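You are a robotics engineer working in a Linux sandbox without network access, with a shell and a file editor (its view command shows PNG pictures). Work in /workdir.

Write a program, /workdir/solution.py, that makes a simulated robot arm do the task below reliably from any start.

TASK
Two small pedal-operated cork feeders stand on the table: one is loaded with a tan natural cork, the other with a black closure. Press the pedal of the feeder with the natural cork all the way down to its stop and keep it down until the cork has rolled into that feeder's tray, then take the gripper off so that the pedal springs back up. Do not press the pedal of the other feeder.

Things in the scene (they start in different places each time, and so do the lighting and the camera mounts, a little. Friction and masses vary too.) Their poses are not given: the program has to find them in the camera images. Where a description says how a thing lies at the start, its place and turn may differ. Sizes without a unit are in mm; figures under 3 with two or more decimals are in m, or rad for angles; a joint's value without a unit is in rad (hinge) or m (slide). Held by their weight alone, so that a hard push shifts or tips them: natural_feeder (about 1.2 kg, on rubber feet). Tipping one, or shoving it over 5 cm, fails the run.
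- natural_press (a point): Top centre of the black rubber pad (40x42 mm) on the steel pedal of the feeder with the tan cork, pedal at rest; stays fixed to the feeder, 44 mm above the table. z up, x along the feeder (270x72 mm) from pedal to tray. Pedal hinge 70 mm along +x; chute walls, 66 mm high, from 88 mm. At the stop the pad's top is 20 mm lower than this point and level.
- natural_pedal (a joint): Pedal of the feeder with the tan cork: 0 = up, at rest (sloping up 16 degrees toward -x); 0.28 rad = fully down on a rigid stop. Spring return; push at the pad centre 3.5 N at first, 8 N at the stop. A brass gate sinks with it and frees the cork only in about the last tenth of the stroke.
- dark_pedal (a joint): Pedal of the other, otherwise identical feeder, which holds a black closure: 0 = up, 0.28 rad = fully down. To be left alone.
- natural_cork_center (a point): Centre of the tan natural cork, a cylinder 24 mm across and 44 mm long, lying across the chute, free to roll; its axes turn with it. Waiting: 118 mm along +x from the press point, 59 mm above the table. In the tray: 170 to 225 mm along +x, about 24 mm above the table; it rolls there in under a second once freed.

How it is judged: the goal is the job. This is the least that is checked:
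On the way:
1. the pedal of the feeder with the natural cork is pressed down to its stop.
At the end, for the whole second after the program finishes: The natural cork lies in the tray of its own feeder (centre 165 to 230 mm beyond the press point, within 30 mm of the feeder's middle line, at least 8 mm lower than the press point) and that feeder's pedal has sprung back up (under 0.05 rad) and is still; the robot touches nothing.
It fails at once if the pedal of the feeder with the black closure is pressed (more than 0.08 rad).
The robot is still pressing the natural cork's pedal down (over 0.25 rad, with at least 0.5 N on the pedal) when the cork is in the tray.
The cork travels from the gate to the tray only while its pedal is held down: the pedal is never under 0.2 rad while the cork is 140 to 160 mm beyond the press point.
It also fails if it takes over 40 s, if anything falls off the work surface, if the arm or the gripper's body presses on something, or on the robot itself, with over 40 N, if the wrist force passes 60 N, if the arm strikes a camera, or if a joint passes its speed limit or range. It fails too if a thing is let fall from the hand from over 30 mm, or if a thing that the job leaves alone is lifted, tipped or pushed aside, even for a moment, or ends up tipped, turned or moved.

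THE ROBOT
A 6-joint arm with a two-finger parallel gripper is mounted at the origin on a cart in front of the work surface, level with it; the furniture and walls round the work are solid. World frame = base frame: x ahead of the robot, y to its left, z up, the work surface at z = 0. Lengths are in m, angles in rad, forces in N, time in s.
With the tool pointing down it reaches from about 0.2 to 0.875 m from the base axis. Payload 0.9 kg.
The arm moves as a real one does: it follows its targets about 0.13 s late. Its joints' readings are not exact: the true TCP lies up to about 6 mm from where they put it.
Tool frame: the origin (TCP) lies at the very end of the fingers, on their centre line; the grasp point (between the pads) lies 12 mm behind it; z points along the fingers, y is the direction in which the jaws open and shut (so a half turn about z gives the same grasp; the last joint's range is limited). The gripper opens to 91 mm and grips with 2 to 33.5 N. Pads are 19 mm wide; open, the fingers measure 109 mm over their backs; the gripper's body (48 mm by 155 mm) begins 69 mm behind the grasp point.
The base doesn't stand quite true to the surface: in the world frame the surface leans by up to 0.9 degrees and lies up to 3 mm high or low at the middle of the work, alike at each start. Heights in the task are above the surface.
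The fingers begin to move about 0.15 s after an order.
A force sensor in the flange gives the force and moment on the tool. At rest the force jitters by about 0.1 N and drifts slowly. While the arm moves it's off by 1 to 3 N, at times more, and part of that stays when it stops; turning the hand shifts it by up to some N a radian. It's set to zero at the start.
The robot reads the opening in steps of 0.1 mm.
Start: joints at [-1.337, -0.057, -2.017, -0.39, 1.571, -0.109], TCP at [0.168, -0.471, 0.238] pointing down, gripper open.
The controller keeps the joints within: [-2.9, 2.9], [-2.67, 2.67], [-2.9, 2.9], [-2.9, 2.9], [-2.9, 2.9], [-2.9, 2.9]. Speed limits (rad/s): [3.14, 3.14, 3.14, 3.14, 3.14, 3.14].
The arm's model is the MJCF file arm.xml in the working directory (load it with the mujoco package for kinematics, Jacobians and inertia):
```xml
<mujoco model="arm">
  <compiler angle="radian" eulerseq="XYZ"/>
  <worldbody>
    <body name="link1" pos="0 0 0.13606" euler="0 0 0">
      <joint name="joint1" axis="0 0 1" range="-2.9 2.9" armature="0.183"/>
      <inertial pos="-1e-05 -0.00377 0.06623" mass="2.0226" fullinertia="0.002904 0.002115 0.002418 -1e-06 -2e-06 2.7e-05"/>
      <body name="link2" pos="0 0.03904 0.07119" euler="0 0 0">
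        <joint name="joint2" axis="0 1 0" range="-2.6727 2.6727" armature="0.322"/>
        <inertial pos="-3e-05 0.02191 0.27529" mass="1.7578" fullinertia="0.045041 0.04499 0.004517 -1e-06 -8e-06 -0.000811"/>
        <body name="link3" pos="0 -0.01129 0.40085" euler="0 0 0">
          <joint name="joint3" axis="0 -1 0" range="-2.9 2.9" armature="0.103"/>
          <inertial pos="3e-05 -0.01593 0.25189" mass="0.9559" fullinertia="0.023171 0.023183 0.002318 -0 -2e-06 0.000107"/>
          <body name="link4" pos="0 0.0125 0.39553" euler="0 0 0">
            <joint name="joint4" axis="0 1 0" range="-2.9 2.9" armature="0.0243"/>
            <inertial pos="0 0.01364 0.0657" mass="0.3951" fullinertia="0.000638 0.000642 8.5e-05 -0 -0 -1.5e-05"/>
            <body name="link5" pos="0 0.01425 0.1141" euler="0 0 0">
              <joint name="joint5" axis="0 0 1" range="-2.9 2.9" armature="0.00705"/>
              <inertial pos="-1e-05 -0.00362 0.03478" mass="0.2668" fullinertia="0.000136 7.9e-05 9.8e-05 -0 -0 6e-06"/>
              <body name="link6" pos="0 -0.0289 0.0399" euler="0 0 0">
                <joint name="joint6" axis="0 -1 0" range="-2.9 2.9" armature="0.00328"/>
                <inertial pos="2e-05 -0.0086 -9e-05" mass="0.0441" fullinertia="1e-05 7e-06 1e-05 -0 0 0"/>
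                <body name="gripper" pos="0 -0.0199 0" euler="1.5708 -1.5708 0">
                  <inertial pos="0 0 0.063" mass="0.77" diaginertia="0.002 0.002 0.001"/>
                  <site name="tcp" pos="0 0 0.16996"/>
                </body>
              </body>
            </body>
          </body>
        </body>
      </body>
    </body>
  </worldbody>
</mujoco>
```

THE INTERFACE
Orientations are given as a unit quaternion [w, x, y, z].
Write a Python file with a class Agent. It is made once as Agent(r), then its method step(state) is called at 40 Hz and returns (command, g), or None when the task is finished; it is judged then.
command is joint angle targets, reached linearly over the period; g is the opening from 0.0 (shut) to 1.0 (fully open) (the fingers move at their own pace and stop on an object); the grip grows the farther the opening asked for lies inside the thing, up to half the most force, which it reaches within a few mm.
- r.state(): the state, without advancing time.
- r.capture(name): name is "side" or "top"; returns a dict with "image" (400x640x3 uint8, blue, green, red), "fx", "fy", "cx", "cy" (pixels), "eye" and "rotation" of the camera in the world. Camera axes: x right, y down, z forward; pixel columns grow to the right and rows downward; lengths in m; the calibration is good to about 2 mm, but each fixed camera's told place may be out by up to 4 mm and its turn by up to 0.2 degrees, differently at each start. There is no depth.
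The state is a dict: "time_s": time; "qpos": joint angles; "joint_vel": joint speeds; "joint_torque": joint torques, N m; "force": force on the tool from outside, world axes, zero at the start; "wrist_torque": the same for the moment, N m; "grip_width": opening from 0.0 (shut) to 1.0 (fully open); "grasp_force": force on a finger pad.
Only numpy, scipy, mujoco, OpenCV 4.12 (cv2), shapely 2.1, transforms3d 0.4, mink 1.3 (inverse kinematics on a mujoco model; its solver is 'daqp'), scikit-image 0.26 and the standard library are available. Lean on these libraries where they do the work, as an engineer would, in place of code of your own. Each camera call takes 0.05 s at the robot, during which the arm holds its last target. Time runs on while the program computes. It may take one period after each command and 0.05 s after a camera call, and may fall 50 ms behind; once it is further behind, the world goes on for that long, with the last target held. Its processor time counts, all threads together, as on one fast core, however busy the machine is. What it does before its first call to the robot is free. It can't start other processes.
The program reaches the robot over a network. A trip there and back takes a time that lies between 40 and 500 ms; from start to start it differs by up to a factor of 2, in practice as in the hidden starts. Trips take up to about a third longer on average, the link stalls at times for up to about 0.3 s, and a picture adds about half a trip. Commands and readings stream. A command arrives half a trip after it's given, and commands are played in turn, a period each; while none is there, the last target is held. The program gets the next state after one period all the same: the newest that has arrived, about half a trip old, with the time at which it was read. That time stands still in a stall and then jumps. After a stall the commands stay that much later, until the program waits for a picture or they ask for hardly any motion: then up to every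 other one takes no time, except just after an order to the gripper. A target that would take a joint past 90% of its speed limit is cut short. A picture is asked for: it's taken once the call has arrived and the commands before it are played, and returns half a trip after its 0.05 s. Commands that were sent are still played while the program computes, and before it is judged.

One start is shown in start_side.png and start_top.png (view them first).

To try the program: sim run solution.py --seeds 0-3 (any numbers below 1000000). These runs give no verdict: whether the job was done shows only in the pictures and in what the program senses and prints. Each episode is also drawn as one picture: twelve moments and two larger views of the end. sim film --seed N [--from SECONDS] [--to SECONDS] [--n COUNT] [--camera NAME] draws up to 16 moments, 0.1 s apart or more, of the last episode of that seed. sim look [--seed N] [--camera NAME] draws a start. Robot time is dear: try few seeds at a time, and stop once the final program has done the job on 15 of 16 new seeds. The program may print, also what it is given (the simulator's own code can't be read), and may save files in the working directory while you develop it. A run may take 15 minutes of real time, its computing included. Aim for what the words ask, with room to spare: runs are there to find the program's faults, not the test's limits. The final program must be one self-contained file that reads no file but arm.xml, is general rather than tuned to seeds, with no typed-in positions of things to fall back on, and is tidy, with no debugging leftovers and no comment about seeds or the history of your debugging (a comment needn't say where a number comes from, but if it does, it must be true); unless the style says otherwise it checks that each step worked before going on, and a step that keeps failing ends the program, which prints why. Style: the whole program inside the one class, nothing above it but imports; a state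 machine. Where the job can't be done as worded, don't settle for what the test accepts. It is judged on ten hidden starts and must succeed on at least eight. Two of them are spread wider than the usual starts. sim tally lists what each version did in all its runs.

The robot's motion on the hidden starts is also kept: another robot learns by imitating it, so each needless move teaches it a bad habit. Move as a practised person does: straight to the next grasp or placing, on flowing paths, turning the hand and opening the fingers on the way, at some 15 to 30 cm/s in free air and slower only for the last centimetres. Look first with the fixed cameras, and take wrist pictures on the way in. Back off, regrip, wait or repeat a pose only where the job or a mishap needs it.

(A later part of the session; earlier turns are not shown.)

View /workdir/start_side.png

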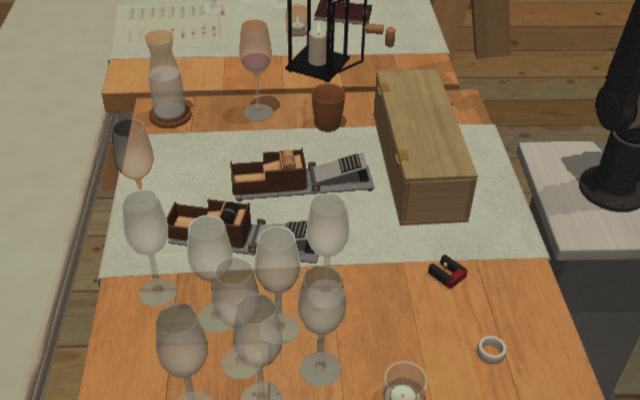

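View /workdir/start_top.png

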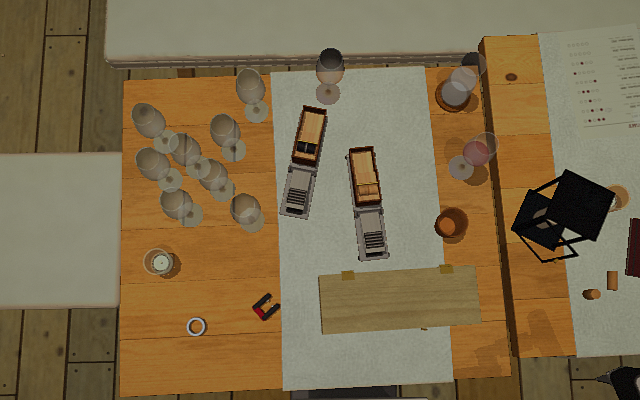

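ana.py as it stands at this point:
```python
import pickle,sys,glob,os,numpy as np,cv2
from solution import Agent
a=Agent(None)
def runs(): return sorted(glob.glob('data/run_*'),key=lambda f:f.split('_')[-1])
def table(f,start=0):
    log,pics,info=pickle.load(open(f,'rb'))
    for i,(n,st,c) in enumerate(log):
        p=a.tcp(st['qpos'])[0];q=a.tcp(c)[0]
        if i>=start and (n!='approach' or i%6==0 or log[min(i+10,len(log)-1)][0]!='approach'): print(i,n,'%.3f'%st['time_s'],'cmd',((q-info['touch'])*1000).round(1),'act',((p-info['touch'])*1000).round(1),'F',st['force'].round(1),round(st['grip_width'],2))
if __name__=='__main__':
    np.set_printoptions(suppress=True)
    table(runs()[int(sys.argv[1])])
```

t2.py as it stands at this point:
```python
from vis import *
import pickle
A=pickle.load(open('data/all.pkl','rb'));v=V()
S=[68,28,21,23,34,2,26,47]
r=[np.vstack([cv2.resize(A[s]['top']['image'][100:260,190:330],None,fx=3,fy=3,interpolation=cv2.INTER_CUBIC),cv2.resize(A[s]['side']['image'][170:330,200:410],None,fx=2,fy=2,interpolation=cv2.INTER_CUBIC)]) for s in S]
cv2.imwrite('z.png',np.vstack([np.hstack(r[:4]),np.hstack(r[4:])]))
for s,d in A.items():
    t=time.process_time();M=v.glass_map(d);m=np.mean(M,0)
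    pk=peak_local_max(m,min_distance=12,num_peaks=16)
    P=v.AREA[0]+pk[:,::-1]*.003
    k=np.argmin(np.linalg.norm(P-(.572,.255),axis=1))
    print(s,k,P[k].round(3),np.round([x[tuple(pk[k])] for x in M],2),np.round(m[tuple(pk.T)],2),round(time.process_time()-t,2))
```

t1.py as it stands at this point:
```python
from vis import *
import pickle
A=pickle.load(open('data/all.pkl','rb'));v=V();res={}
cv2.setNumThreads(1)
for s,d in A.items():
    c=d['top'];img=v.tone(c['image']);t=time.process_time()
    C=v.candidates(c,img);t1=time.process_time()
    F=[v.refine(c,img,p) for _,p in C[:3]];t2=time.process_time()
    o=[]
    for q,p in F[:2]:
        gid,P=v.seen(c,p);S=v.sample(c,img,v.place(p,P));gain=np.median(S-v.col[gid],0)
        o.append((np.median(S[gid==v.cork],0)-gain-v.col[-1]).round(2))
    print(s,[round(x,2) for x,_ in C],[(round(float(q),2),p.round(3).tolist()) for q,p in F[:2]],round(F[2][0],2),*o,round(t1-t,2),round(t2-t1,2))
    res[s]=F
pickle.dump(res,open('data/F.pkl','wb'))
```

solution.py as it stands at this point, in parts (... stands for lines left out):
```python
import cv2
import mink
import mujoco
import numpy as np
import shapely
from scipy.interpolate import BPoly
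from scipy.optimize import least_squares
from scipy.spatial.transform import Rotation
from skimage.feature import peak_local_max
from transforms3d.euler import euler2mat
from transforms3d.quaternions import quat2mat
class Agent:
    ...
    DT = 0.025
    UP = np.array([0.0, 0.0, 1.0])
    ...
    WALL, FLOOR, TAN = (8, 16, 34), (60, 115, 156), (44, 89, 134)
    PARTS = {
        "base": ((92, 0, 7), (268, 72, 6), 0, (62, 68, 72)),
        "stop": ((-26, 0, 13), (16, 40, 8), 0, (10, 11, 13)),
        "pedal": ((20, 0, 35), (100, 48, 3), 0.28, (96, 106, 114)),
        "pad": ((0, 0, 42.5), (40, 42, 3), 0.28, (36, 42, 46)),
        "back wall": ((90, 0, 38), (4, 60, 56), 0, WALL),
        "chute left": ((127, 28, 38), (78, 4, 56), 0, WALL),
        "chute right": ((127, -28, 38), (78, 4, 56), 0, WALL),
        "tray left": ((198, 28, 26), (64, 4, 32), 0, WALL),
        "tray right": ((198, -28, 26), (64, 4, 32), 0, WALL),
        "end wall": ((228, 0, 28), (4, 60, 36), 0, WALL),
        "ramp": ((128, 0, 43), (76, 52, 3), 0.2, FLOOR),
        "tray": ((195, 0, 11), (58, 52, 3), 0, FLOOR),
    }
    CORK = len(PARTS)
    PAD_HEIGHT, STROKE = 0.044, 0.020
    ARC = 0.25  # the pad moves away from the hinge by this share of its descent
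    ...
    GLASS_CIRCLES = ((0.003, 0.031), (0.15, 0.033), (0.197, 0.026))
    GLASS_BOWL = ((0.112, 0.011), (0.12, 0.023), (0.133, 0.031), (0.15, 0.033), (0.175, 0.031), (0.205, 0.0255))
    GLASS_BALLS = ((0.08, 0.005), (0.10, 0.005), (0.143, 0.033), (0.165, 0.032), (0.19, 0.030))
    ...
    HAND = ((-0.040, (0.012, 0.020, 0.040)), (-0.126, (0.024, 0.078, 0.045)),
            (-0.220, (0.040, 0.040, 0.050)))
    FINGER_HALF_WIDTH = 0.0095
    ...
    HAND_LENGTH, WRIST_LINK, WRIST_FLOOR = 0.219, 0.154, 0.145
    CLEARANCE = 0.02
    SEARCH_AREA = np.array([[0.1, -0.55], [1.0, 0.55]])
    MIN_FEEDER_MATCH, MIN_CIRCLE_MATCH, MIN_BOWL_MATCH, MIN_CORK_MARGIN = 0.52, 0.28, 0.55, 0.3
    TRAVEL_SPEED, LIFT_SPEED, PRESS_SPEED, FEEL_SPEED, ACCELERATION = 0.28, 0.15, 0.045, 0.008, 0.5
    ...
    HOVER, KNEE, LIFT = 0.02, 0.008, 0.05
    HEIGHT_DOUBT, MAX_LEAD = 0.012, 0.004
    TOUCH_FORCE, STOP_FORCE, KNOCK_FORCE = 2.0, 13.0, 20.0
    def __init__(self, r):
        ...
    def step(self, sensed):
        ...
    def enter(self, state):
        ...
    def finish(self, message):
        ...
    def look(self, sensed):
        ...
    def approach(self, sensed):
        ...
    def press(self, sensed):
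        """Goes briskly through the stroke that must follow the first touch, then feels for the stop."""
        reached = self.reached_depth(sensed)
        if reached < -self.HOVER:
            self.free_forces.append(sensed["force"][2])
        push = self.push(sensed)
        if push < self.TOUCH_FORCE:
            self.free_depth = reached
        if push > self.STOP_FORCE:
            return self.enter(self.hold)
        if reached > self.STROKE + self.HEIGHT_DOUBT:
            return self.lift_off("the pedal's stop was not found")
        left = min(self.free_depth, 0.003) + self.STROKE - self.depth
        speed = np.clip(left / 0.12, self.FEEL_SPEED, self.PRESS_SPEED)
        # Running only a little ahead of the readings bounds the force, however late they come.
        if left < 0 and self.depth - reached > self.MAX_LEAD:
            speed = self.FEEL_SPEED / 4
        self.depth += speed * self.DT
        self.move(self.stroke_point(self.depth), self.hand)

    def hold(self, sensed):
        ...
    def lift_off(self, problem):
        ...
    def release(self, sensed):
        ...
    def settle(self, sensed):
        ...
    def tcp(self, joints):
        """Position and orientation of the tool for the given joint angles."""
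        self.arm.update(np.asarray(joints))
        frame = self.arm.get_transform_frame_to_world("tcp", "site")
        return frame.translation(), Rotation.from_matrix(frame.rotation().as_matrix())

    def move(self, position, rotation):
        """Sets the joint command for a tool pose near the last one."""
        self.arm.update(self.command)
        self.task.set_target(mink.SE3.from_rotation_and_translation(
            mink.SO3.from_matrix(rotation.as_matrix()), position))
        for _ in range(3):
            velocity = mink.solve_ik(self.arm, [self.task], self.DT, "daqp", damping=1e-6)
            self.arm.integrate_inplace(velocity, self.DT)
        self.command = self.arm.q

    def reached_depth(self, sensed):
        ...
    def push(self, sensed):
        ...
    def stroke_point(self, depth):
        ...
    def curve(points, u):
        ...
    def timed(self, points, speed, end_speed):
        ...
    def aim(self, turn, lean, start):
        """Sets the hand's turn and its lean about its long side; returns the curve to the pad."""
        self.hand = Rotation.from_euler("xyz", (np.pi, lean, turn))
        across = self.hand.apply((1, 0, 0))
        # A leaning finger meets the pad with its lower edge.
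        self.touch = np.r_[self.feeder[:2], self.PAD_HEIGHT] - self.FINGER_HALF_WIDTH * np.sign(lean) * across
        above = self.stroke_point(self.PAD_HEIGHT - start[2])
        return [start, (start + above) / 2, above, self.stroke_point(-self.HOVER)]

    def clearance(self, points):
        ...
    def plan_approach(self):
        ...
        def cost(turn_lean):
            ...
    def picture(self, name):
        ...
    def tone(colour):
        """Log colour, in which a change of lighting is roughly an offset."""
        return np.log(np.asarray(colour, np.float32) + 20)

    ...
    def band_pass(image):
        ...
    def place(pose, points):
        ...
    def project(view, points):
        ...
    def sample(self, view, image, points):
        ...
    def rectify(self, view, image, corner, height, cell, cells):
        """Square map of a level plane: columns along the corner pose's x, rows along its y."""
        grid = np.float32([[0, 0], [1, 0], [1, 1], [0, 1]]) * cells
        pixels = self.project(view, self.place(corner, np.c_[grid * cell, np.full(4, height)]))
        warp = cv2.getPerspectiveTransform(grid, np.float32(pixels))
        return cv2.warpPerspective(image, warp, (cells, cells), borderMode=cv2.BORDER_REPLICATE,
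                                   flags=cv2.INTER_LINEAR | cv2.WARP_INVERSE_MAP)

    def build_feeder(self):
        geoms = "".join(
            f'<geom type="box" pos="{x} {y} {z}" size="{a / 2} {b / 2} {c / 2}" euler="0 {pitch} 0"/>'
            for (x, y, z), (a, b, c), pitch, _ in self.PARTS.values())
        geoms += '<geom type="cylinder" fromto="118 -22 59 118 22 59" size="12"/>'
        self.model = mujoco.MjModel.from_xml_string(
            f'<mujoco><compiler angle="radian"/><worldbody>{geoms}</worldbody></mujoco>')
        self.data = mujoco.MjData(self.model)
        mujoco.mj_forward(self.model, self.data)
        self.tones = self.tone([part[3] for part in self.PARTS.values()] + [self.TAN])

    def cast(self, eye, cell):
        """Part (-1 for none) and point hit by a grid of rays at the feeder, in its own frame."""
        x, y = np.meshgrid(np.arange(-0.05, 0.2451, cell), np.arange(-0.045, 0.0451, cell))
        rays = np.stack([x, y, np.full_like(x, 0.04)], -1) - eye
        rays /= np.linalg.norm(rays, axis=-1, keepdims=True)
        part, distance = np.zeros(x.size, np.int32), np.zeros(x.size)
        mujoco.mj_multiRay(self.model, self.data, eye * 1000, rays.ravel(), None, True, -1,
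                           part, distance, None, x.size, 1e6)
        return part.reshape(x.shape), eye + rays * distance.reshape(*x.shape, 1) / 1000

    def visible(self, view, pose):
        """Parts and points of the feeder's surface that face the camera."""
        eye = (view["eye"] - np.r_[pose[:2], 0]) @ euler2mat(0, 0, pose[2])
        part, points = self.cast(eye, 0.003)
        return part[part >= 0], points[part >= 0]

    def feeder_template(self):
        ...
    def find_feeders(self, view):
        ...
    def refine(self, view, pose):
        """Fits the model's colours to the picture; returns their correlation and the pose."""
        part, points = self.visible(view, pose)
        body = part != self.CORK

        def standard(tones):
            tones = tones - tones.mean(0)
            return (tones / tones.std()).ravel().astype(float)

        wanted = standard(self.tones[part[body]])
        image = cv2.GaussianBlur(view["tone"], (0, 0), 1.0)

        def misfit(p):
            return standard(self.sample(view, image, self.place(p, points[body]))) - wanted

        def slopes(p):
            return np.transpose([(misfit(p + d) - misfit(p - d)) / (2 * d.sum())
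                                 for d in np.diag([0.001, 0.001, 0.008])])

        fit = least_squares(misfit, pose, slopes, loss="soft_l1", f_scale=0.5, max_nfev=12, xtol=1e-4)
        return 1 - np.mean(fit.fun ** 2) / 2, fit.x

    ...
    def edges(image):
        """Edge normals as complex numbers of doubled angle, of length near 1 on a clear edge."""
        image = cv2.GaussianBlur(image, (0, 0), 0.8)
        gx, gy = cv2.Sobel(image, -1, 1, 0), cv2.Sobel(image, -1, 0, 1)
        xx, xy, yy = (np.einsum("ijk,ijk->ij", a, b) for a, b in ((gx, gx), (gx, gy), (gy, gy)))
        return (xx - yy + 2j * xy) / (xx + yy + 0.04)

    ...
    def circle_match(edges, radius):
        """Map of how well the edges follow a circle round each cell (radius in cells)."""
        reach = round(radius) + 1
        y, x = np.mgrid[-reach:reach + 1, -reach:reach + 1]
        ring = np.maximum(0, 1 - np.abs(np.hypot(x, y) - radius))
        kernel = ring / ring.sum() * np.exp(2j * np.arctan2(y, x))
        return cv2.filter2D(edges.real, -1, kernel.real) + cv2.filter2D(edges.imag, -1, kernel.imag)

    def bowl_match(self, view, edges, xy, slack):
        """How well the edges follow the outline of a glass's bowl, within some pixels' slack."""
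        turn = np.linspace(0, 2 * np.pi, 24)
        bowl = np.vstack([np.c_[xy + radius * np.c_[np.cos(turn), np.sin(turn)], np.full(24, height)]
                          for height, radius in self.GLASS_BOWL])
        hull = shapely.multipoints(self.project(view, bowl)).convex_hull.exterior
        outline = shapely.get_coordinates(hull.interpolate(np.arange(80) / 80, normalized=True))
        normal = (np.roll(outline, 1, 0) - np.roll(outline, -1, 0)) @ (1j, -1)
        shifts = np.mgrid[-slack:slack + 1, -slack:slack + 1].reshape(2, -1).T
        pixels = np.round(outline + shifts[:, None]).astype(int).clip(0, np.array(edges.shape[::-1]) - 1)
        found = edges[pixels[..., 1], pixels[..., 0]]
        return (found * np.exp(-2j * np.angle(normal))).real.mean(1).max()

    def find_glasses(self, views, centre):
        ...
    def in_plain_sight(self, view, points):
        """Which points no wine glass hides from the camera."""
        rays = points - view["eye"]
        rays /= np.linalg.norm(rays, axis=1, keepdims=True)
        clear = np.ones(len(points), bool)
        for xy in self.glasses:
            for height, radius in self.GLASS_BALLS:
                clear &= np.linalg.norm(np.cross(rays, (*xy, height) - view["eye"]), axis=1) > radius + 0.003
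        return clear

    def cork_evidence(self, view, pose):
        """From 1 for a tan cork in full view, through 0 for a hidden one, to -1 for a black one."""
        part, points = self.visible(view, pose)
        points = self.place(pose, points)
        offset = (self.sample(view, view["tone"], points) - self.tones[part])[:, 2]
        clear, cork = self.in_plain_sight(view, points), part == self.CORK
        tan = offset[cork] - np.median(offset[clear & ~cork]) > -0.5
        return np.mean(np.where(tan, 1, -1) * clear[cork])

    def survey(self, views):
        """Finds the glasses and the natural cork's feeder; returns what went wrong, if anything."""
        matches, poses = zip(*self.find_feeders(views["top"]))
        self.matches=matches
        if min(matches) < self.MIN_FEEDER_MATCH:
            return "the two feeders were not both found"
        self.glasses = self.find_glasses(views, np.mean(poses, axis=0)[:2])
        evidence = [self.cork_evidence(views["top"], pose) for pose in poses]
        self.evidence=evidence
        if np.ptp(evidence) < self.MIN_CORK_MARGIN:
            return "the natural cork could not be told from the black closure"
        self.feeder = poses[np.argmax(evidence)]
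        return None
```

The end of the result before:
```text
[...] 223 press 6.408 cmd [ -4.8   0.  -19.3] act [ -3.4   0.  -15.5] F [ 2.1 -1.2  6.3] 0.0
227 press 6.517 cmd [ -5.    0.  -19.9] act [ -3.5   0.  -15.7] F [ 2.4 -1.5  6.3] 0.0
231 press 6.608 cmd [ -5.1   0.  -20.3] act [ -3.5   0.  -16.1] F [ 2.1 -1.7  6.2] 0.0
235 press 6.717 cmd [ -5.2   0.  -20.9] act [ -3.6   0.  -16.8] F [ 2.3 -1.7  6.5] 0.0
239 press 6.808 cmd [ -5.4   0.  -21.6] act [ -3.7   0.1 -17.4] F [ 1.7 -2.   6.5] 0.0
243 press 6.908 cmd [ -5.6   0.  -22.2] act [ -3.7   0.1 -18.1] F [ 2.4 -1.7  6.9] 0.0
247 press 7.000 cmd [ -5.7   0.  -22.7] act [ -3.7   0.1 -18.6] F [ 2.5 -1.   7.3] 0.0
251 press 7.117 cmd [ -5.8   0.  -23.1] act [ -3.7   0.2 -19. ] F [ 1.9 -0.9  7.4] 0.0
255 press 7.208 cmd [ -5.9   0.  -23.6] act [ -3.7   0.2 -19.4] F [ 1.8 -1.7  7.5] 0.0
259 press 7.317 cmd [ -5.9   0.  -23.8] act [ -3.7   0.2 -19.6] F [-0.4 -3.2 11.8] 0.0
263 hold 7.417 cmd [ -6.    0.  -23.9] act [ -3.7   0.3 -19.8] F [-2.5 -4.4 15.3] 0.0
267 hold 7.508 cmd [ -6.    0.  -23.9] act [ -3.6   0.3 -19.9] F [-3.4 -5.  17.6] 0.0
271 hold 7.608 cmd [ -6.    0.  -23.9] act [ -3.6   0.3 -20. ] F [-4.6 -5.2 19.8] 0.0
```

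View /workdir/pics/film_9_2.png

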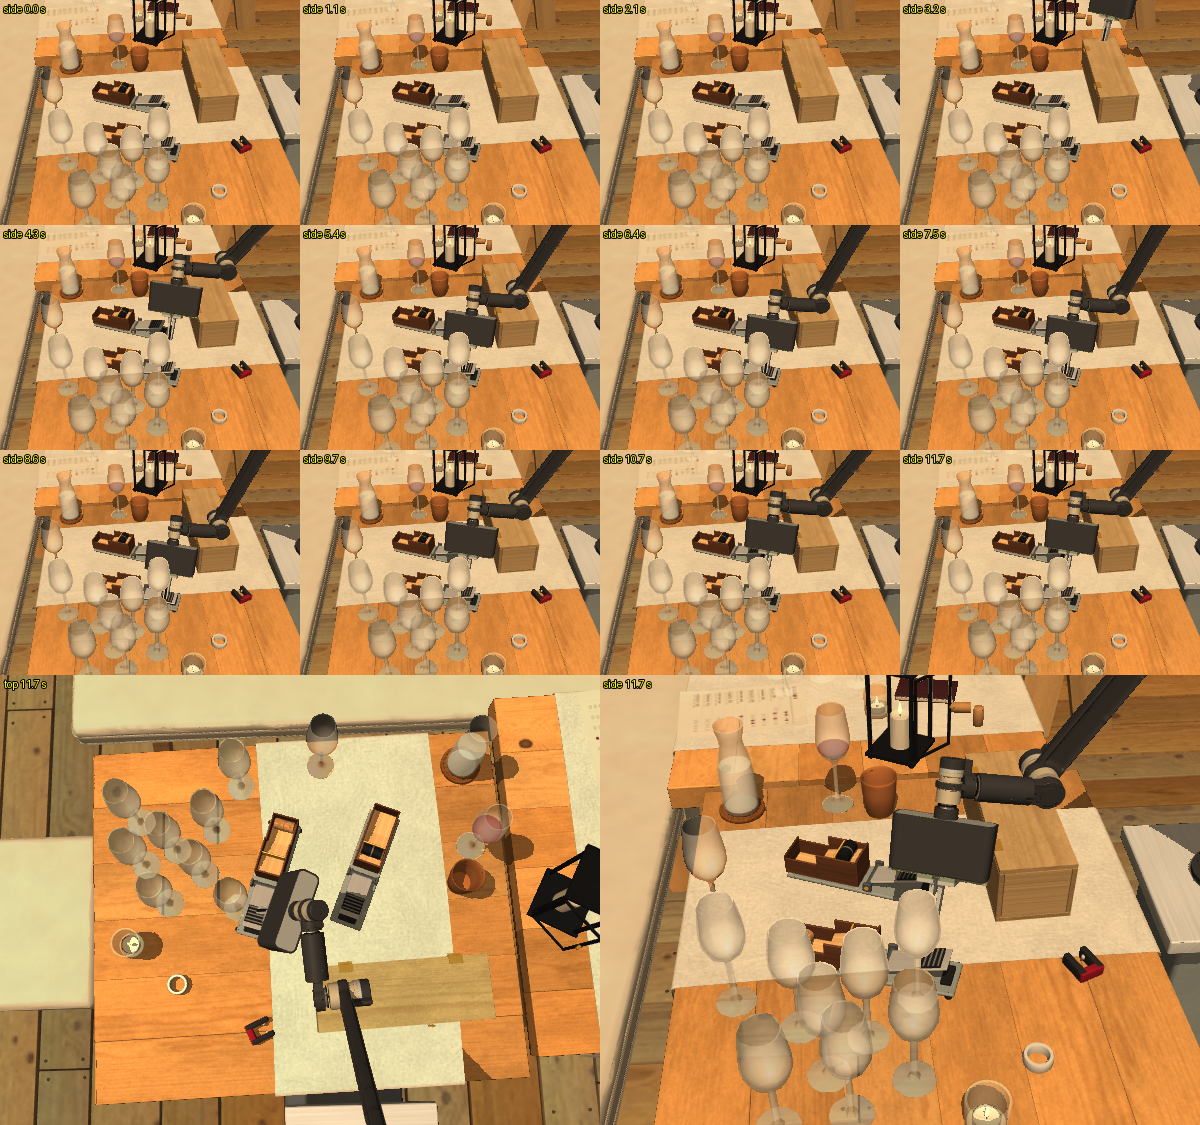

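```bash
cd /workdir; cat > chk.py <<'E'
from ana import *
np.set_printoptions(suppress=True,precision=2,linewidth=200)
for f in runs():
    log,pics,info=pickle.load(open(f,'rb'));a.feeder=info['feeder'];a.glasses=info['glasses']
    V=[(n,dict(v,tone=a.tone(v['image']))) for n,i,v in pics]
    T=[v for n,v in V if n=='top'];S=[v for n,v in V if n=='side']
    print(f,'moved',(a.refine(S[-1],a.feeder)[1]-a.refine(S[0],a.feeder)[1])*1000)
    def patch(x,z):
        g=np.mgrid[-.008:.0081:.002,-.016:.0161:.002].reshape(2,-1).T
        P=a.place(a.feeder,np.c_[g+(x,0),np.full(len(g),z)]);c=a.in_plain_sight(T[0],P)
        d=a.sample(T[1],T[1]['tone'],P)-a.sample(T[0],T[0]['tone'],P)
        return round(float(c.mean()),1),round(float(np.median((d[:,2]-d[:,1])[c])),3) if c.any() else None
    print('  wait',patch(.118,.068),'mid',patch(.15,.04),'tray',[patch(x,.033) for x in (.18,.19,.2,.21,.22)])
    part,P=a.visible(S[0],a.feeder);k=(part==3)|(part==2);P=a.place(a.feeder,P[k]);P=P[a.in_plain_sight(S[0],P)]
    s=[a.sample(v,a.band_pass(v['tone']),P).ravel() for v in S];s2=[a.sample(v,v['tone'],P).mean(1) for v in S]
    print('  pedal',len(P),np.corrcoef(s)[0],np.corrcoef(s2)[0])
E
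python chk.py
```

```text
data/run_0.3429_1799216920219.pkl moved [-0.7  -0.13  0.75]
  wait (1.0, -0.082) mid (1.0, -0.004) tray [(1.0, -0.003), (1.0, -0.002), (1.0, 0.054), (1.0, 0.081), (1.0, 0.055)]
  pedal 567 [1.  0.3 0.9] [1.   0.42 0.91]
data/run_0.3254_1799217144184.pkl moved [ 0.46  0.57 -3.7 ]
  wait (0.5, -0.047) mid (1.0, -0.001) tray [(1.0, 0.001), (1.0, -0.001), (1.0, 0.02), (1.0, 0.04), (1.0, 0.033)]
  pedal 523 [1.   0.19 0.97] [1.   0.54 0.98]
data/run_0.3173_1799217146619.pkl moved [0.5  0.02 2.84]
  wait (1.0, -0.19) mid (0.0, None) tray [(0.0, None), (0.0, None), (0.0, 0.188), (0.2, 0.217), (0.6, 0.069)]
  pedal 571 [1.   0.34 0.84] [1.   0.56 0.85]
data/run_0.3272_1799217150062.pkl moved [-0.12 -0.15  1.69]
  wait (1.0, -0.081) mid (1.0, -0.004) tray [(1.0, -0.003), (1.0, -0.002), (1.0, 0.061), (1.0, 0.133), (1.0, 0.076)]
  pedal 323 [1.   0.16 1.  ] [1.   0.51 1.  ]
data/run_0.3146_1799217150295.pkl moved [-0.88 -1.94 38.55]
  wait (1.0, -0.055) mid (1.0, -0.003) tray [(1.0, -0.002), (1.0, -0.0), (1.0, 0.044), (1.0, 0.06), (1.0, 0.025)]
  pedal 505 [1.   0.1  0.91] [1.   0.09 0.95]
```

```bash
cd /workdir; cat > solution.py <<'E'
import cv2
import mink
import mujoco
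import numpy as np
import shapely
from scipy.interpolate import BPoly
from scipy.optimize import least_squares
from scipy.spatial.transform import Rotation
from skimage.feature import peak_local_max
from transforms3d.euler import euler2mat
from transforms3d.quaternions import quat2mat


class Agent:
    """Presses the pedal of the feeder that holds the natural cork, with the fingers shut.

    States: look -> approach -> press -> hold -> release -> confirm.
    A feeder's pose is (x, y, heading) of its press point. Depth is measured down from the pad at rest.
    """

    DT = 0.025
    UP = np.array([0.0, 0.0, 1.0])
    TRIES = 3

    # The feeder as boxes: centre and size in mm, pitch, colour (blue, green, red).
    WALL, FLOOR, TAN = (8, 16, 34), (60, 115, 156), (44, 89, 134)
    PARTS = {
        "base": ((92, 0, 7), (268, 72, 6), 0, (62, 68, 72)),
        "stop": ((-26, 0, 13), (16, 40, 8), 0, (10, 11, 13)),
        "pedal": ((20, 0, 35), (100, 48, 3), 0.28, (96, 106, 114)),
        "pad": ((0, 0, 42.5), (40, 42, 3), 0.28, (36, 42, 46)),
        "back wall": ((90, 0, 38), (4, 60, 56), 0, WALL),
        "chute left": ((127, 28, 38), (78, 4, 56), 0, WALL),
        "chute right": ((127, -28, 38), (78, 4, 56), 0, WALL),
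        "tray left": ((198, 28, 26), (64, 4, 32), 0, WALL),
        "tray right": ((198, -28, 26), (64, 4, 32), 0, WALL),
        "end wall": ((228, 0, 28), (4, 60, 36), 0, WALL),
        "ramp": ((128, 0, 43), (76, 52, 3), 0.2, FLOOR),
        "tray": ((195, 0, 11), (58, 52, 3), 0, FLOOR),
    }
    PEDAL, PAD, CORK = list(PARTS).index("pedal"), list(PARTS).index("pad"), len(PARTS)
    PAD_HEIGHT, STROKE, ROLL_TIME = 0.044, 0.020, 1.0
    ARC = 0.25  # the pad moves away from the hinge by this share of its descent
    # The cork's top as (x, height): behind the gate, and at places along the tray.
    AT_GATE, IN_TRAY = (0.118, 0.068), ((0.19, 0.033), (0.20, 0.033), (0.21, 0.033), (0.22, 0.033))

    # A wine glass as (height, radius): circles seen from above, the bowl, and balls that fill it.
    GLASS_CIRCLES = ((0.003, 0.031), (0.15, 0.033), (0.197, 0.026))
    GLASS_BOWL = ((0.112, 0.011), (0.12, 0.023), (0.133, 0.031), (0.15, 0.033), (0.175, 0.031), (0.205, 0.0255))
    GLASS_BALLS = ((0.08, 0.005), (0.10, 0.005), (0.143, 0.033), (0.165, 0.032), (0.19, 0.030))

    # The shut hand as boxes in the tool frame (fingers, body, flange): centre z, half sizes.
    HAND = ((-0.040, (0.012, 0.020, 0.040)), (-0.126, (0.024, 0.078, 0.045)), (-0.220, (0.040, 0.040, 0.050)))
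    FINGER_HALF_WIDTH = 0.0095
    # Joint 4 lies this far behind the TCP and this far across, and must stay above the floor height.
    HAND_LENGTH, WRIST_LINK, WRIST_FLOOR = 0.219, 0.154, 0.145
    CLEARANCE = 0.02

    SEARCH_AREA = np.array([[0.1, -0.55], [1.0, 0.55]])
    TEMPLATE_AREA = np.array([[-0.05, -0.045], [0.245, 0.045]])
    MIN_FEEDER_MATCH, MIN_CIRCLE_MATCH, MIN_BOWL_MATCH, MIN_PEDAL_MATCH = 0.55, 0.28, 0.55, 0.55
    MIN_CORK_MARGIN, MIN_REDDENING = 0.3, 0.02

    TRAVEL_SPEED, LIFT_SPEED, PRESS_SPEED, ACCELERATION = 0.28, 0.15, 0.045, 0.5
    # Heights above the pad: where the press begins, where it joins the pad's arc, where the hand ends.
    HOVER, KNEE, LIFT = 0.02, 0.008, 0.05
    HEIGHT_DOUBT = 0.012  # of the pad, as the arm reads it
    GIVE = 0.003  # of the arm and the finger's edge, which adds to the stroke
    OVERRUN = 0.002  # how far the command may run on before the stop is felt
    TOUCH_FORCE, STOP_FORCE, RETRY_FORCE, KNOCK_FORCE = 2.0, 12.0, 4.0, 20.0

    def __init__(self, r):
        self.r = r
        self.arm = mink.Configuration(mujoco.MjModel.from_xml_path("arm.xml"))
        self.task = mink.FrameTask("tcp", "site", position_cost=1.0, orientation_cost=0.3)
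        self.build_feeder()
        self.command = None
        self.presses = 0
        self.now = 0.0
        self.enter(self.look)

    def step(self, sensed):
        if self.command is None:
            self.command = np.array(sensed["qpos"])
        self.fresh, self.now = sensed["time_s"] > self.now, sensed["time_s"]
        self.ticks += 1
        self.state(sensed)
        return None if self.state is None else (self.command, 0.0)

    def enter(self, state):
        self.state, self.ticks, self.since = state, 0, self.now

    def finish(self, message):
        print(message)
        self.state = None

    # ---------------------------------------------------------------- states

    def look(self, sensed):
        """Finds the natural cork's feeder and a free way to its pedal."""
        self.before = {name: self.picture(name) for name in ("top", "side")}
        problem = self.survey(self.before) or self.plan_approach()
        if not problem:
            self.enter(self.approach)
        elif self.ticks == self.TRIES:
            self.finish(f"Stopped: {problem}.")

    def approach(self, sensed):
        """Follows the planned curve, and notes at its end how late the readings follow the commands."""
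        if np.linalg.norm(sensed["force"]) > self.KNOCK_FORCE:
            return self.finish("Stopped: the hand met something on the way to the pedal.")
        self.move(self.path[self.ticks - 1], self.turns[self.ticks - 1])
        if self.ticks == len(self.path):
            read = np.argmin(np.linalg.norm(self.path - self.tcp(sensed["qpos"])[0], axis=1))
            self.feel_speed = self.OVERRUN / np.clip((self.ticks - read) * self.DT, 0.25, 0.8)
            self.depth, self.free_depth = -self.HOVER, -self.HEIGHT_DOUBT
            self.free_forces = [sensed["force"][2]]
            self.enter(self.press)

    def press(self, sensed):
        """Goes briskly through the stroke that must follow the first touch, then feels for the stop."""
        reached = self.reached_depth(sensed)
        if reached < -self.HEIGHT_DOUBT - self.GIVE:
            self.free_forces.append(sensed["force"][2])
        push = sensed["force"][2] - np.median(self.free_forces[-10:])
        if push < self.TOUCH_FORCE:
            self.free_depth = np.clip(reached, -self.HEIGHT_DOUBT, 0)
        if push > self.STOP_FORCE + self.presses * self.RETRY_FORCE:
            self.presses += 1
            return self.enter(self.hold)
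        if self.depth > self.STROKE + self.GIVE + self.HEIGHT_DOUBT:
            return self.let_go("the pedal's stop was not found")
        left = self.free_depth + self.STROKE + self.GIVE - self.depth
        if left > 0 or self.fresh:
            self.depth += self.DT * np.clip(left / 0.1, self.feel_speed, self.PRESS_SPEED)
            self.move(self.stroke_point(self.depth), self.hand)

    def hold(self, sensed):
        """Keeps the pedal down until the cork is in the tray; presses harder if it has not left."""
        view = self.picture("top")
        arrived = max(self.reddening(view, *place) for place in self.IN_TRAY) > self.MIN_REDDENING
        gone = self.reddening(view, *self.AT_GATE) < -self.MIN_REDDENING
        rolled = self.now - self.since > self.ROLL_TIME
        # A glass may hide the tray: a cork that has left the gate has got there by the rolling time.
        if arrived or (gone and rolled):
            self.let_go(None)
        elif rolled and self.presses < self.TRIES:
            self.enter(self.press)
        elif rolled:
            self.let_go("the cork was not seen to roll into the tray")

    def let_go(self, problem):
        """Plans the way back up the stroke, and leaves for the release."""
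        self.problem = problem
        points = [self.stroke_point(depth) for depth in (self.depth, -self.KNEE, -self.KNEE, -self.LIFT)]
        self.path, _ = self.timed(points, self.LIFT_SPEED, 0.0)
        self.enter(self.release)

    def release(self, sensed):
        self.move(self.path[self.ticks - 1], self.hand)
        if self.ticks == len(self.path):
            self.enter(self.confirm)

    def confirm(self, sensed):
        """Checks that the hand is off the pedal and that the pedal is back up."""
        if self.problem:
            return self.finish(f"Stopped: {self.problem}.")
        if self.pedal_is_up(self.picture("side")) and self.reached_depth(self.r.state()) < -self.HOVER:
            self.finish("Done: the cork is in its tray and the pedal is back up.")
        elif self.ticks == self.TRIES:
            self.finish("Stopped: the pedal was not seen to spring back clear of the hand.")

    # ---------------------------------------------------------------- motion

    def tcp(self, joints):
        """Position and orientation of the tool for the given joint angles."""
        self.arm.update(np.asarray(joints))
        frame = self.arm.get_transform_frame_to_world("tcp", "site")
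        return frame.translation(), Rotation.from_matrix(frame.rotation().as_matrix())

    def move(self, position, rotation):
        """Sets the joint command for a tool pose near the last one."""
        self.arm.update(self.command)
        self.task.set_target(mink.SE3.from_rotation_and_translation(
            mink.SO3.from_matrix(rotation.as_matrix()), position))
        for _ in range(3):
            velocity = mink.solve_ik(self.arm, [self.task], self.DT, "daqp", damping=1e-6)
            self.arm.integrate_inplace(velocity, self.DT)
        self.command = self.arm.q

    def reached_depth(self, sensed):
        return self.touch[2] - self.tcp(sensed["qpos"])[0][2]

    def stroke_point(self, depth):
        """Tool position at a depth: in along the fingers, then down the pad's arc."""
        arc = euler2mat(0, 0, self.feeder[2]) @ (-self.ARC, 0, -1)
        along = self.hand.apply(self.UP)
        return self.touch + max(depth, -self.KNEE) * arc - min(depth + self.KNEE, 0) * along / along[2]

    @staticmethod
    def curve(points, u):
        """The Bezier curve with the given control points."""
        return BPoly(np.array(points)[:, None], [0, 1])(u)

    def timed(self, points, speed, end_speed):
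        """One position per period along a curve, starting from rest, and the curve parameter of each."""
        u = np.linspace(0, 1, 500)
        steps = np.linalg.norm(np.diff(self.curve(points, u), axis=0), axis=1)
        gone = np.r_[0, np.cumsum(steps)]
        limit = np.minimum(2 * self.ACCELERATION * gone, 2 * self.ACCELERATION * (gone[-1] - gone) + end_speed ** 2)
        speeds = np.minimum(speed, np.sqrt(limit))
        times = np.r_[0, np.cumsum(2 * steps / (speeds[1:] + speeds[:-1]))]
        u = np.interp(np.linspace(0, times[-1], round(times[-1] / self.DT) + 1)[1:], times, u)
        return self.curve(points, u), u

    def aim(self, turn, lean, start):
        """Sets the hand's turn and its lean about its long side; returns the curve to the pad."""
        self.hand = Rotation.from_euler("xyz", (np.pi, lean, turn))
        # A leaning finger meets the pad with its lower edge.
        edge = self.FINGER_HALF_WIDTH * np.sign(lean) * self.hand.apply((1, 0, 0))
        self.touch = np.r_[self.feeder[:2], self.PAD_HEIGHT] - edge
        above = self.stroke_point(self.PAD_HEIGHT - start[2])
        return [start, (start + above) / 2, above, self.stroke_point(-self.HOVER)]

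    def clearance(self, points):
        """Least room, on the way in, between the hand and the glasses and beneath the wrist."""
        bottom = self.stroke_point(self.STROKE)
        swept = np.vstack([self.curve(points, np.linspace(0.6, 1, 12)), self.touch, bottom])
        local = (self.glass_balls[:, :3] - swept[:, None]) @ self.hand.as_matrix()
        outside = [np.maximum(np.abs(local - z * self.UP) - half, 0) for z, half in self.HAND]
        to_glasses = np.min(np.linalg.norm(outside, axis=-1) - self.glass_balls[:, 3], initial=np.inf)
        along = self.hand.apply(self.UP)
        link = np.cross(along, np.cross(self.UP, bottom))
        wrist = bottom - self.HAND_LENGTH * along - self.WRIST_LINK * link / np.linalg.norm(link)
        return min(to_glasses, wrist[2] - self.WRIST_FLOOR)

    def plan_approach(self):
        """Plans one curve that stays high, then comes down along the fingers; returns any problem.

        The hand points down with its long side across the robot's front, which keeps it off
        whatever stands before the feeders. It turns and leans only to clear a wine glass.
        """
        start, start_hand = self.tcp(self.command)

        def cost(turn_and_lean):
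            room = self.clearance(self.aim(*turn_and_lean, start))
            return 100 * max(0, self.CLEARANCE - room) + np.abs(turn_and_lean) @ (0.2, 2.0)

        options = [(0, 0)]
        if cost(options[0]) > 0:
            options = np.radians([(turn, lean) for turn in range(-90, 91, 10) for lean in range(-36, 37, 4)])
        points = self.aim(*min(options, key=cost), start)
        if self.clearance(points) < 0:
            return "a wine glass blocks the way to the pedal"
        self.path, u = self.timed(points, self.TRAVEL_SPEED, self.PRESS_SPEED)
        share = self.curve([0, 0, 1, 1], np.minimum(u / 0.6, 1))
        self.turns = Rotation.from_rotvec(np.outer(share, (self.hand * start_hand.inv()).as_rotvec())) * start_hand
        return None

    # ---------------------------------------------------------------- pictures

    def picture(self, name):
        view = self.r.capture(name)
        return dict(view, tone=self.tone(view["image"]))

    @staticmethod
    def tone(colour):
        """Log colour, in which a change of lighting is roughly an offset."""
        return np.log(np.asarray(colour, np.float32) + 20)

    @staticmethod
    def band_pass(image):
        return cv2.GaussianBlur(image, (0, 0), 1.6) - cv2.GaussianBlur(image, (0, 0), 6.0)

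    @staticmethod
    def edges(image):
        """Edge normals as complex numbers of doubled angle, of length near 1 on a clear edge."""
        image = cv2.GaussianBlur(image, (0, 0), 0.8)
        gx, gy = cv2.Sobel(image, -1, 1, 0), cv2.Sobel(image, -1, 0, 1)
        xx, xy, yy = (np.einsum("ijk,ijk->ij", a, b) for a, b in ((gx, gx), (gx, gy), (gy, gy)))
        return (xx - yy + 2j * xy) / (xx + yy + 0.04)

    @staticmethod
    def place(pose, points):
        """World coordinates of points given in the frame of a pose on the table."""
        return points @ euler2mat(0, 0, pose[2]).T + (pose[0], pose[1], 0)

    @staticmethod
    def project(view, points):
        p = (points - view["eye"]) @ quat2mat(view["rotation"])
        return p[..., :2] / p[..., 2:] * (view["fx"], view["fy"]) + (view["cx"], view["cy"])

    def sample(self, view, image, points):
        pixels = self.project(view, points).astype(np.float32)
        return cv2.remap(image, pixels[None], None, cv2.INTER_LINEAR, borderMode=cv2.BORDER_REPLICATE)[0]

    def rectify(self, view, image, corner, height, cell, cells):
        """Square map of a level plane: columns along the corner pose's x, rows along its y."""
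        grid = np.float32([[0, 0], [1, 0], [1, 1], [0, 1]]) * cells
        pixels = self.project(view, self.place(corner, np.c_[grid * cell, np.full(4, height)]))
        warp = cv2.getPerspectiveTransform(grid, np.float32(pixels))
        return cv2.warpPerspective(image, warp, (cells, cells), borderMode=cv2.BORDER_REPLICATE,
                                   flags=cv2.INTER_LINEAR | cv2.WARP_INVERSE_MAP)

    def survey(self, views):
        """Finds the glasses and the natural cork's feeder; returns any problem."""
        poses = self.find_feeders(views["top"])
        if not poses:
            return "no feeder was found"
        glasses = self.find_glasses(views, np.mean(poses, axis=0)[:2])
        self.glass_balls = np.reshape([(*xy, *ball) for xy in glasses for ball in self.GLASS_BALLS], (-1, 4))
        evidence = [self.cork_evidence(views["top"], pose) for pose in poses]
        rival = min(evidence) if len(poses) == 2 else 0.0
        if max(evidence) - rival < self.MIN_CORK_MARGIN:
            return "the natural cork could not be told from the black closure"
        self.feeder = poses[np.argmax(evidence)]
        return None

    # ---------------------------------------------------------------- feeders

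    def build_feeder(self):
        """Makes the feeder's model, and its template from above with a cork between tan and black."""
        geoms = "".join(
            f'<geom type="box" pos="{x} {y} {z}" size="{a / 2} {b / 2} {c / 2}" euler="0 {pitch} 0"/>'
            for (x, y, z), (a, b, c), pitch, _ in self.PARTS.values())
        geoms += '<geom type="cylinder" fromto="118 -22 59 118 22 59" size="12"/>'
        self.model = mujoco.MjModel.from_xml_string(
            f'<mujoco><compiler angle="radian"/><worldbody>{geoms}</worldbody></mujoco>')
        self.data = mujoco.MjData(self.model)
        mujoco.mj_forward(self.model, self.data)
        self.tones = self.tone([part[3] for part in self.PARTS.values()] + [self.TAN])

        part, _ = self.cast(np.array([-0.2, 0.0, 1.4]), 0.0025)
        red = self.tones[part, 2]
        red[part == self.CORK] = self.tone([self.TAN[2], 10]).mean()
        red[part < 0] = self.tone(120)
        self.template, self.template_cell = self.band_pass(red)[::2, ::2].copy(), 0.005

    def cast(self, eye, cell):
        """Part (-1 for none) and point hit by a grid of rays at the feeder, in its own frame."""
        x, y = np.meshgrid(*(np.arange(low, high + cell / 2, cell) for low, high in self.TEMPLATE_AREA.T))
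        rays = np.stack([x, y, np.full_like(x, self.PAD_HEIGHT)], -1) - eye
        rays /= np.linalg.norm(rays, axis=-1, keepdims=True)
        part, distance = np.zeros(x.size, np.int32), np.zeros(x.size)
        mujoco.mj_multiRay(self.model, self.data, eye * 1000, rays.ravel(), None, True, -1,
                           part, distance, None, x.size, 1e6)
        return part.reshape(x.shape), eye + rays * distance.reshape(*x.shape, 1) / 1000

    def visible(self, view, pose):
        """Parts and points of the feeder's surface that face the camera."""
        eye = (view["eye"] - np.r_[pose[:2], 0]) @ euler2mat(0, 0, pose[2])
        part, points = self.cast(eye, 0.003)
        return part[part >= 0], points[part >= 0]

    def find_feeders(self, view):
        """Poses of up to two feeders: template matches over all headings, refined with the model."""
        cell = self.template_cell
        cells = round(np.ptp(self.SEARCH_AREA, axis=0).max() / cell)
        red = self.band_pass(view["tone"][..., 2].copy())
        matches = []
        for heading in np.radians(np.arange(-180, 180, 5)):
            corner = self.place((*self.SEARCH_AREA.mean(0), heading), np.array([-0.5, -0.5, 0]) * cells * cell)
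            corner[2] = heading
            score = cv2.matchTemplate(self.rectify(view, red, corner, self.PAD_HEIGHT, cell, cells),
                                      self.template, cv2.TM_CCOEFF_NORMED)
            for _ in range(2):
                _, best, _, at = cv2.minMaxLoc(score)
                cv2.circle(score, at, 10, -1, -1)
                press = self.place(corner, np.r_[np.array(at) * cell - self.TEMPLATE_AREA[0], 0])
                matches.append((best, np.r_[press[:2], heading]))

        def middle(pose):
            return self.place(pose, np.r_[self.TEMPLATE_AREA.mean(0), 0])

        poses = []
        for _, guess in sorted(matches, key=lambda match: -match[0])[:40]:
            if len(poses) < 2 and all(np.linalg.norm(middle(guess) - middle(pose)) > 0.06 for pose in poses):
                match, pose = self.refine(view, guess)
                if match > self.MIN_FEEDER_MATCH:
                    poses.append(pose)
        return poses

    def refine(self, view, pose):
        """Fits the model's colours to the picture; returns their correlation and the pose."""
        part, points = self.visible(view, pose)
        body = part != self.CORK
        image = cv2.GaussianBlur(view["tone"], (0, 0), 1.0)

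        def standard(tones):
            tones = tones - tones.mean(0)
            return (tones / tones.std()).ravel().astype(float)

        wanted = standard(self.tones[part[body]])

        def misfit(p):
            return standard(self.sample(view, image, self.place(p, points[body]))) - wanted

        def slopes(p):
            return np.transpose([(misfit(p + d) - misfit(p - d)) / (2 * d.sum())
                                 for d in np.diag([0.001, 0.001, 0.008])])

        fit = least_squares(misfit, pose, slopes, loss="soft_l1", f_scale=0.5, max_nfev=12, xtol=1e-4)
        return 1 - np.mean(fit.fun ** 2) / 2, fit.x

    def cork_evidence(self, view, pose):
        """From 1 for a tan cork in full view, through 0 for a hidden one, to -1 for a black one."""
        part, points = self.visible(view, pose)
        points = self.place(pose, points)
        offset = (self.sample(view, view["tone"], points) - self.tones[part])[:, 2]
        clear, cork = self.in_plain_sight(view, points), part == self.CORK
        tan = offset[cork] - np.median(offset[clear & ~cork]) > -0.5
        return np.mean(np.where(tan, 1, -1) * clear[cork])

    def reddening(self, view, x, height):
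        """How much redder a cork-sized patch of the chute has become; the cork is redder than the floor."""
        patch = np.mgrid[-0.008:0.008:9j, -0.016:0.016:17j].reshape(2, -1).T
        points = self.place(self.feeder, np.c_[patch + (x, 0), np.full(len(patch), height)])
        clear = self.in_plain_sight(view, points)
        if clear.mean() < 0.15:
            return 0.0
        now, before = (self.sample(v, v["tone"], points[clear]) for v in (view, self.before["top"]))
        return np.median((now - before) @ (0, -1, 1))

    def pedal_is_up(self, view):
        """Whether the pedal looks from the side as it did at the start."""
        part, points = self.visible(view, self.feeder)
        points = self.place(self.feeder, points[np.isin(part, (self.PEDAL, self.PAD))])
        now, before = (self.sample(v, self.band_pass(v["tone"]), points).ravel() for v in (view, self.before["side"]))
        return np.corrcoef(now, before)[0, 1] > self.MIN_PEDAL_MATCH

    # ---------------------------------------------------------------- wine glasses

    def find_glasses(self, views, centre):
        """Places of the wine glasses round a point: circles from above, a bowl's outline in both views."""
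        cell, cells = 0.003, 256
        corner, top = np.r_[centre - cell * cells / 2, 0], views["top"]
        circles = np.mean([self.circle_match(self.rectify(top, top["tone"], corner, height, cell, cells), radius / cell)
                           for height, radius in self.GLASS_CIRCLES], axis=0)
        peaks = peak_local_max(circles, min_distance=8, threshold_abs=self.MIN_CIRCLE_MATCH)
        places = corner[:2] + cell * peaks[:, ::-1]
        # The cameras' calibrations disagree by some mm, so the side view gets more slack.
        for name, slack in (("top", 1), ("side", 6)):
            edges = self.edges(views[name]["tone"])
            places = [xy for xy in places if self.bowl_match(views[name], edges, xy, slack) > self.MIN_BOWL_MATCH]
        return places

    def circle_match(self, image, radius):
        """Map of how well the edges follow a circle round each cell (radius in cells)."""
        reach = round(radius) + 1
        y, x = np.mgrid[-reach:reach + 1, -reach:reach + 1]
        ring = np.maximum(0, 1 - np.abs(np.hypot(x, y) - radius))
        kernel = ring / ring.sum() * np.exp(2j * np.arctan2(y, x))
        edges = self.edges(image)
        return cv2.filter2D(edges.real, -1, kernel.real) + cv2.filter2D(edges.imag, -1, kernel.imag)

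    def bowl_match(self, view, edges, xy, slack):
        """How well the edges follow the outline of a glass's bowl, within some pixels' slack."""
        turn = np.linspace(0, 2 * np.pi, 24)
        bowl = np.vstack([np.c_[xy + radius * np.c_[np.cos(turn), np.sin(turn)], np.full(len(turn), height)]
                          for height, radius in self.GLASS_BOWL])
        hull = shapely.multipoints(self.project(view, bowl)).convex_hull.exterior
        outline = shapely.get_coordinates(hull.interpolate(np.arange(80) / 80, normalized=True))
        normal = (np.roll(outline, 1, 0) - np.roll(outline, -1, 0)) @ (1j, -1)
        shifts = np.mgrid[-slack:slack + 1, -slack:slack + 1].reshape(2, -1).T
        pixels = np.round(outline + shifts[:, None]).astype(int).clip(0, np.array(edges.shape[::-1]) - 1)
        found = edges[pixels[..., 1], pixels[..., 0]]
        return (found * np.exp(-2j * np.angle(normal))).real.mean(1).max()

    def in_plain_sight(self, view, points):
        """Which points no wine glass hides from the camera."""
        rays = points - view["eye"]
        rays /= np.linalg.norm(rays, axis=1, keepdims=True)
        miss = np.linalg.norm(np.cross(rays[:, None], self.glass_balls[:, :3] - view["eye"]), axis=-1)
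        return np.all(miss > self.glass_balls[:, 3] + 0.003, axis=1)
E
awk 'length>120' solution.py
cat > t9.py <<'E'
import pickle,time,numpy as np,cv2,sys
from solution import Agent
from scipy.spatial.transform import Rotation as Ro
from transforms3d.quaternions import quat2mat,mat2quat
cv2.setNumThreads(1)
A=pickle.load(open('data/all.pkl','rb'));F=pickle.load(open('data/F.pkl','rb'));a=Agent(None)
rng=np.random.default_rng(0);allp=[];ts=[];ref={}
for trial in range(3):
  for s,d in A.items():
    V={}
    for n,c in d.items():
        c=dict(c)
        if trial:  # extra calibration error, noise, dimmer light
            c['eye']=c['eye']+rng.uniform(-.003,.003,3);c['rotation']=mat2quat(Ro.from_rotvec(rng.uniform(-.0025,.0025,3)).as_matrix()@quat2mat(c['rotation']))
            c['image']=np.clip(c['image']*rng.uniform(.7,1.25)*rng.uniform(.92,1.08,3)+rng.normal(0,1.5,c['image'].shape),0,255).astype(np.uint8)
        V[n]=dict(c,tone=a.tone(c['image']))
    a.command=np.array([-1.337, -0.057, -2.017, -0.39, 1.571, -0.109])
    t=time.process_time();p=a.survey(V) or a.plan_approach();ts.append(time.process_time()-t)
    ref.setdefault(s,a.feeder)
    g=a.glass_balls[::5,:2];allp+=list(g)
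    near=len(g) and np.linalg.norm(g-(.57,.256),axis=1).min()<.02
    dev=np.linalg.norm(a.feeder[:2]-ref[s][:2]);old=min(np.linalg.norm(a.feeder[:2]-q[:2]) for _,q in F[s][:2])
    if p or dev>.01 or (not near and a.feeder[1]>.1) or (trial==0 and old>.003): print(trial,s,p,a.feeder.round(3),dev,old,near)
print('time',np.mean(ts),max(ts))
allp=np.array(allp);used=np.zeros(len(allp),bool)
for i in range(len(allp)):
    if used[i]: continue
    k=(np.linalg.norm(allp-allp[i],axis=1)<.025)&~used;used|=k
    print(allp[i].round(3),k.sum())
E
OMP_NUM_THREADS=1 python t9.py
```

```text
2 8 None [ 0.417  0.262 -0.001] 0.004389795123344464 0.005631259591739798 False
time 0.5809796407083336 1.1969454769999999
[0.568 0.256] 234
[0.751 0.304] 222
[0.898 0.064] 143
[ 0.7   -0.266] 198
[0.847 0.247] 213
[0.649 0.331] 133
[0.585 0.407] 106
[0.774 0.475] 17
[0.708 0.392] 1
[0.671 0.459] 5
[ 0.693 -0.05 ] 1
[ 0.508 -0.239] 1
```

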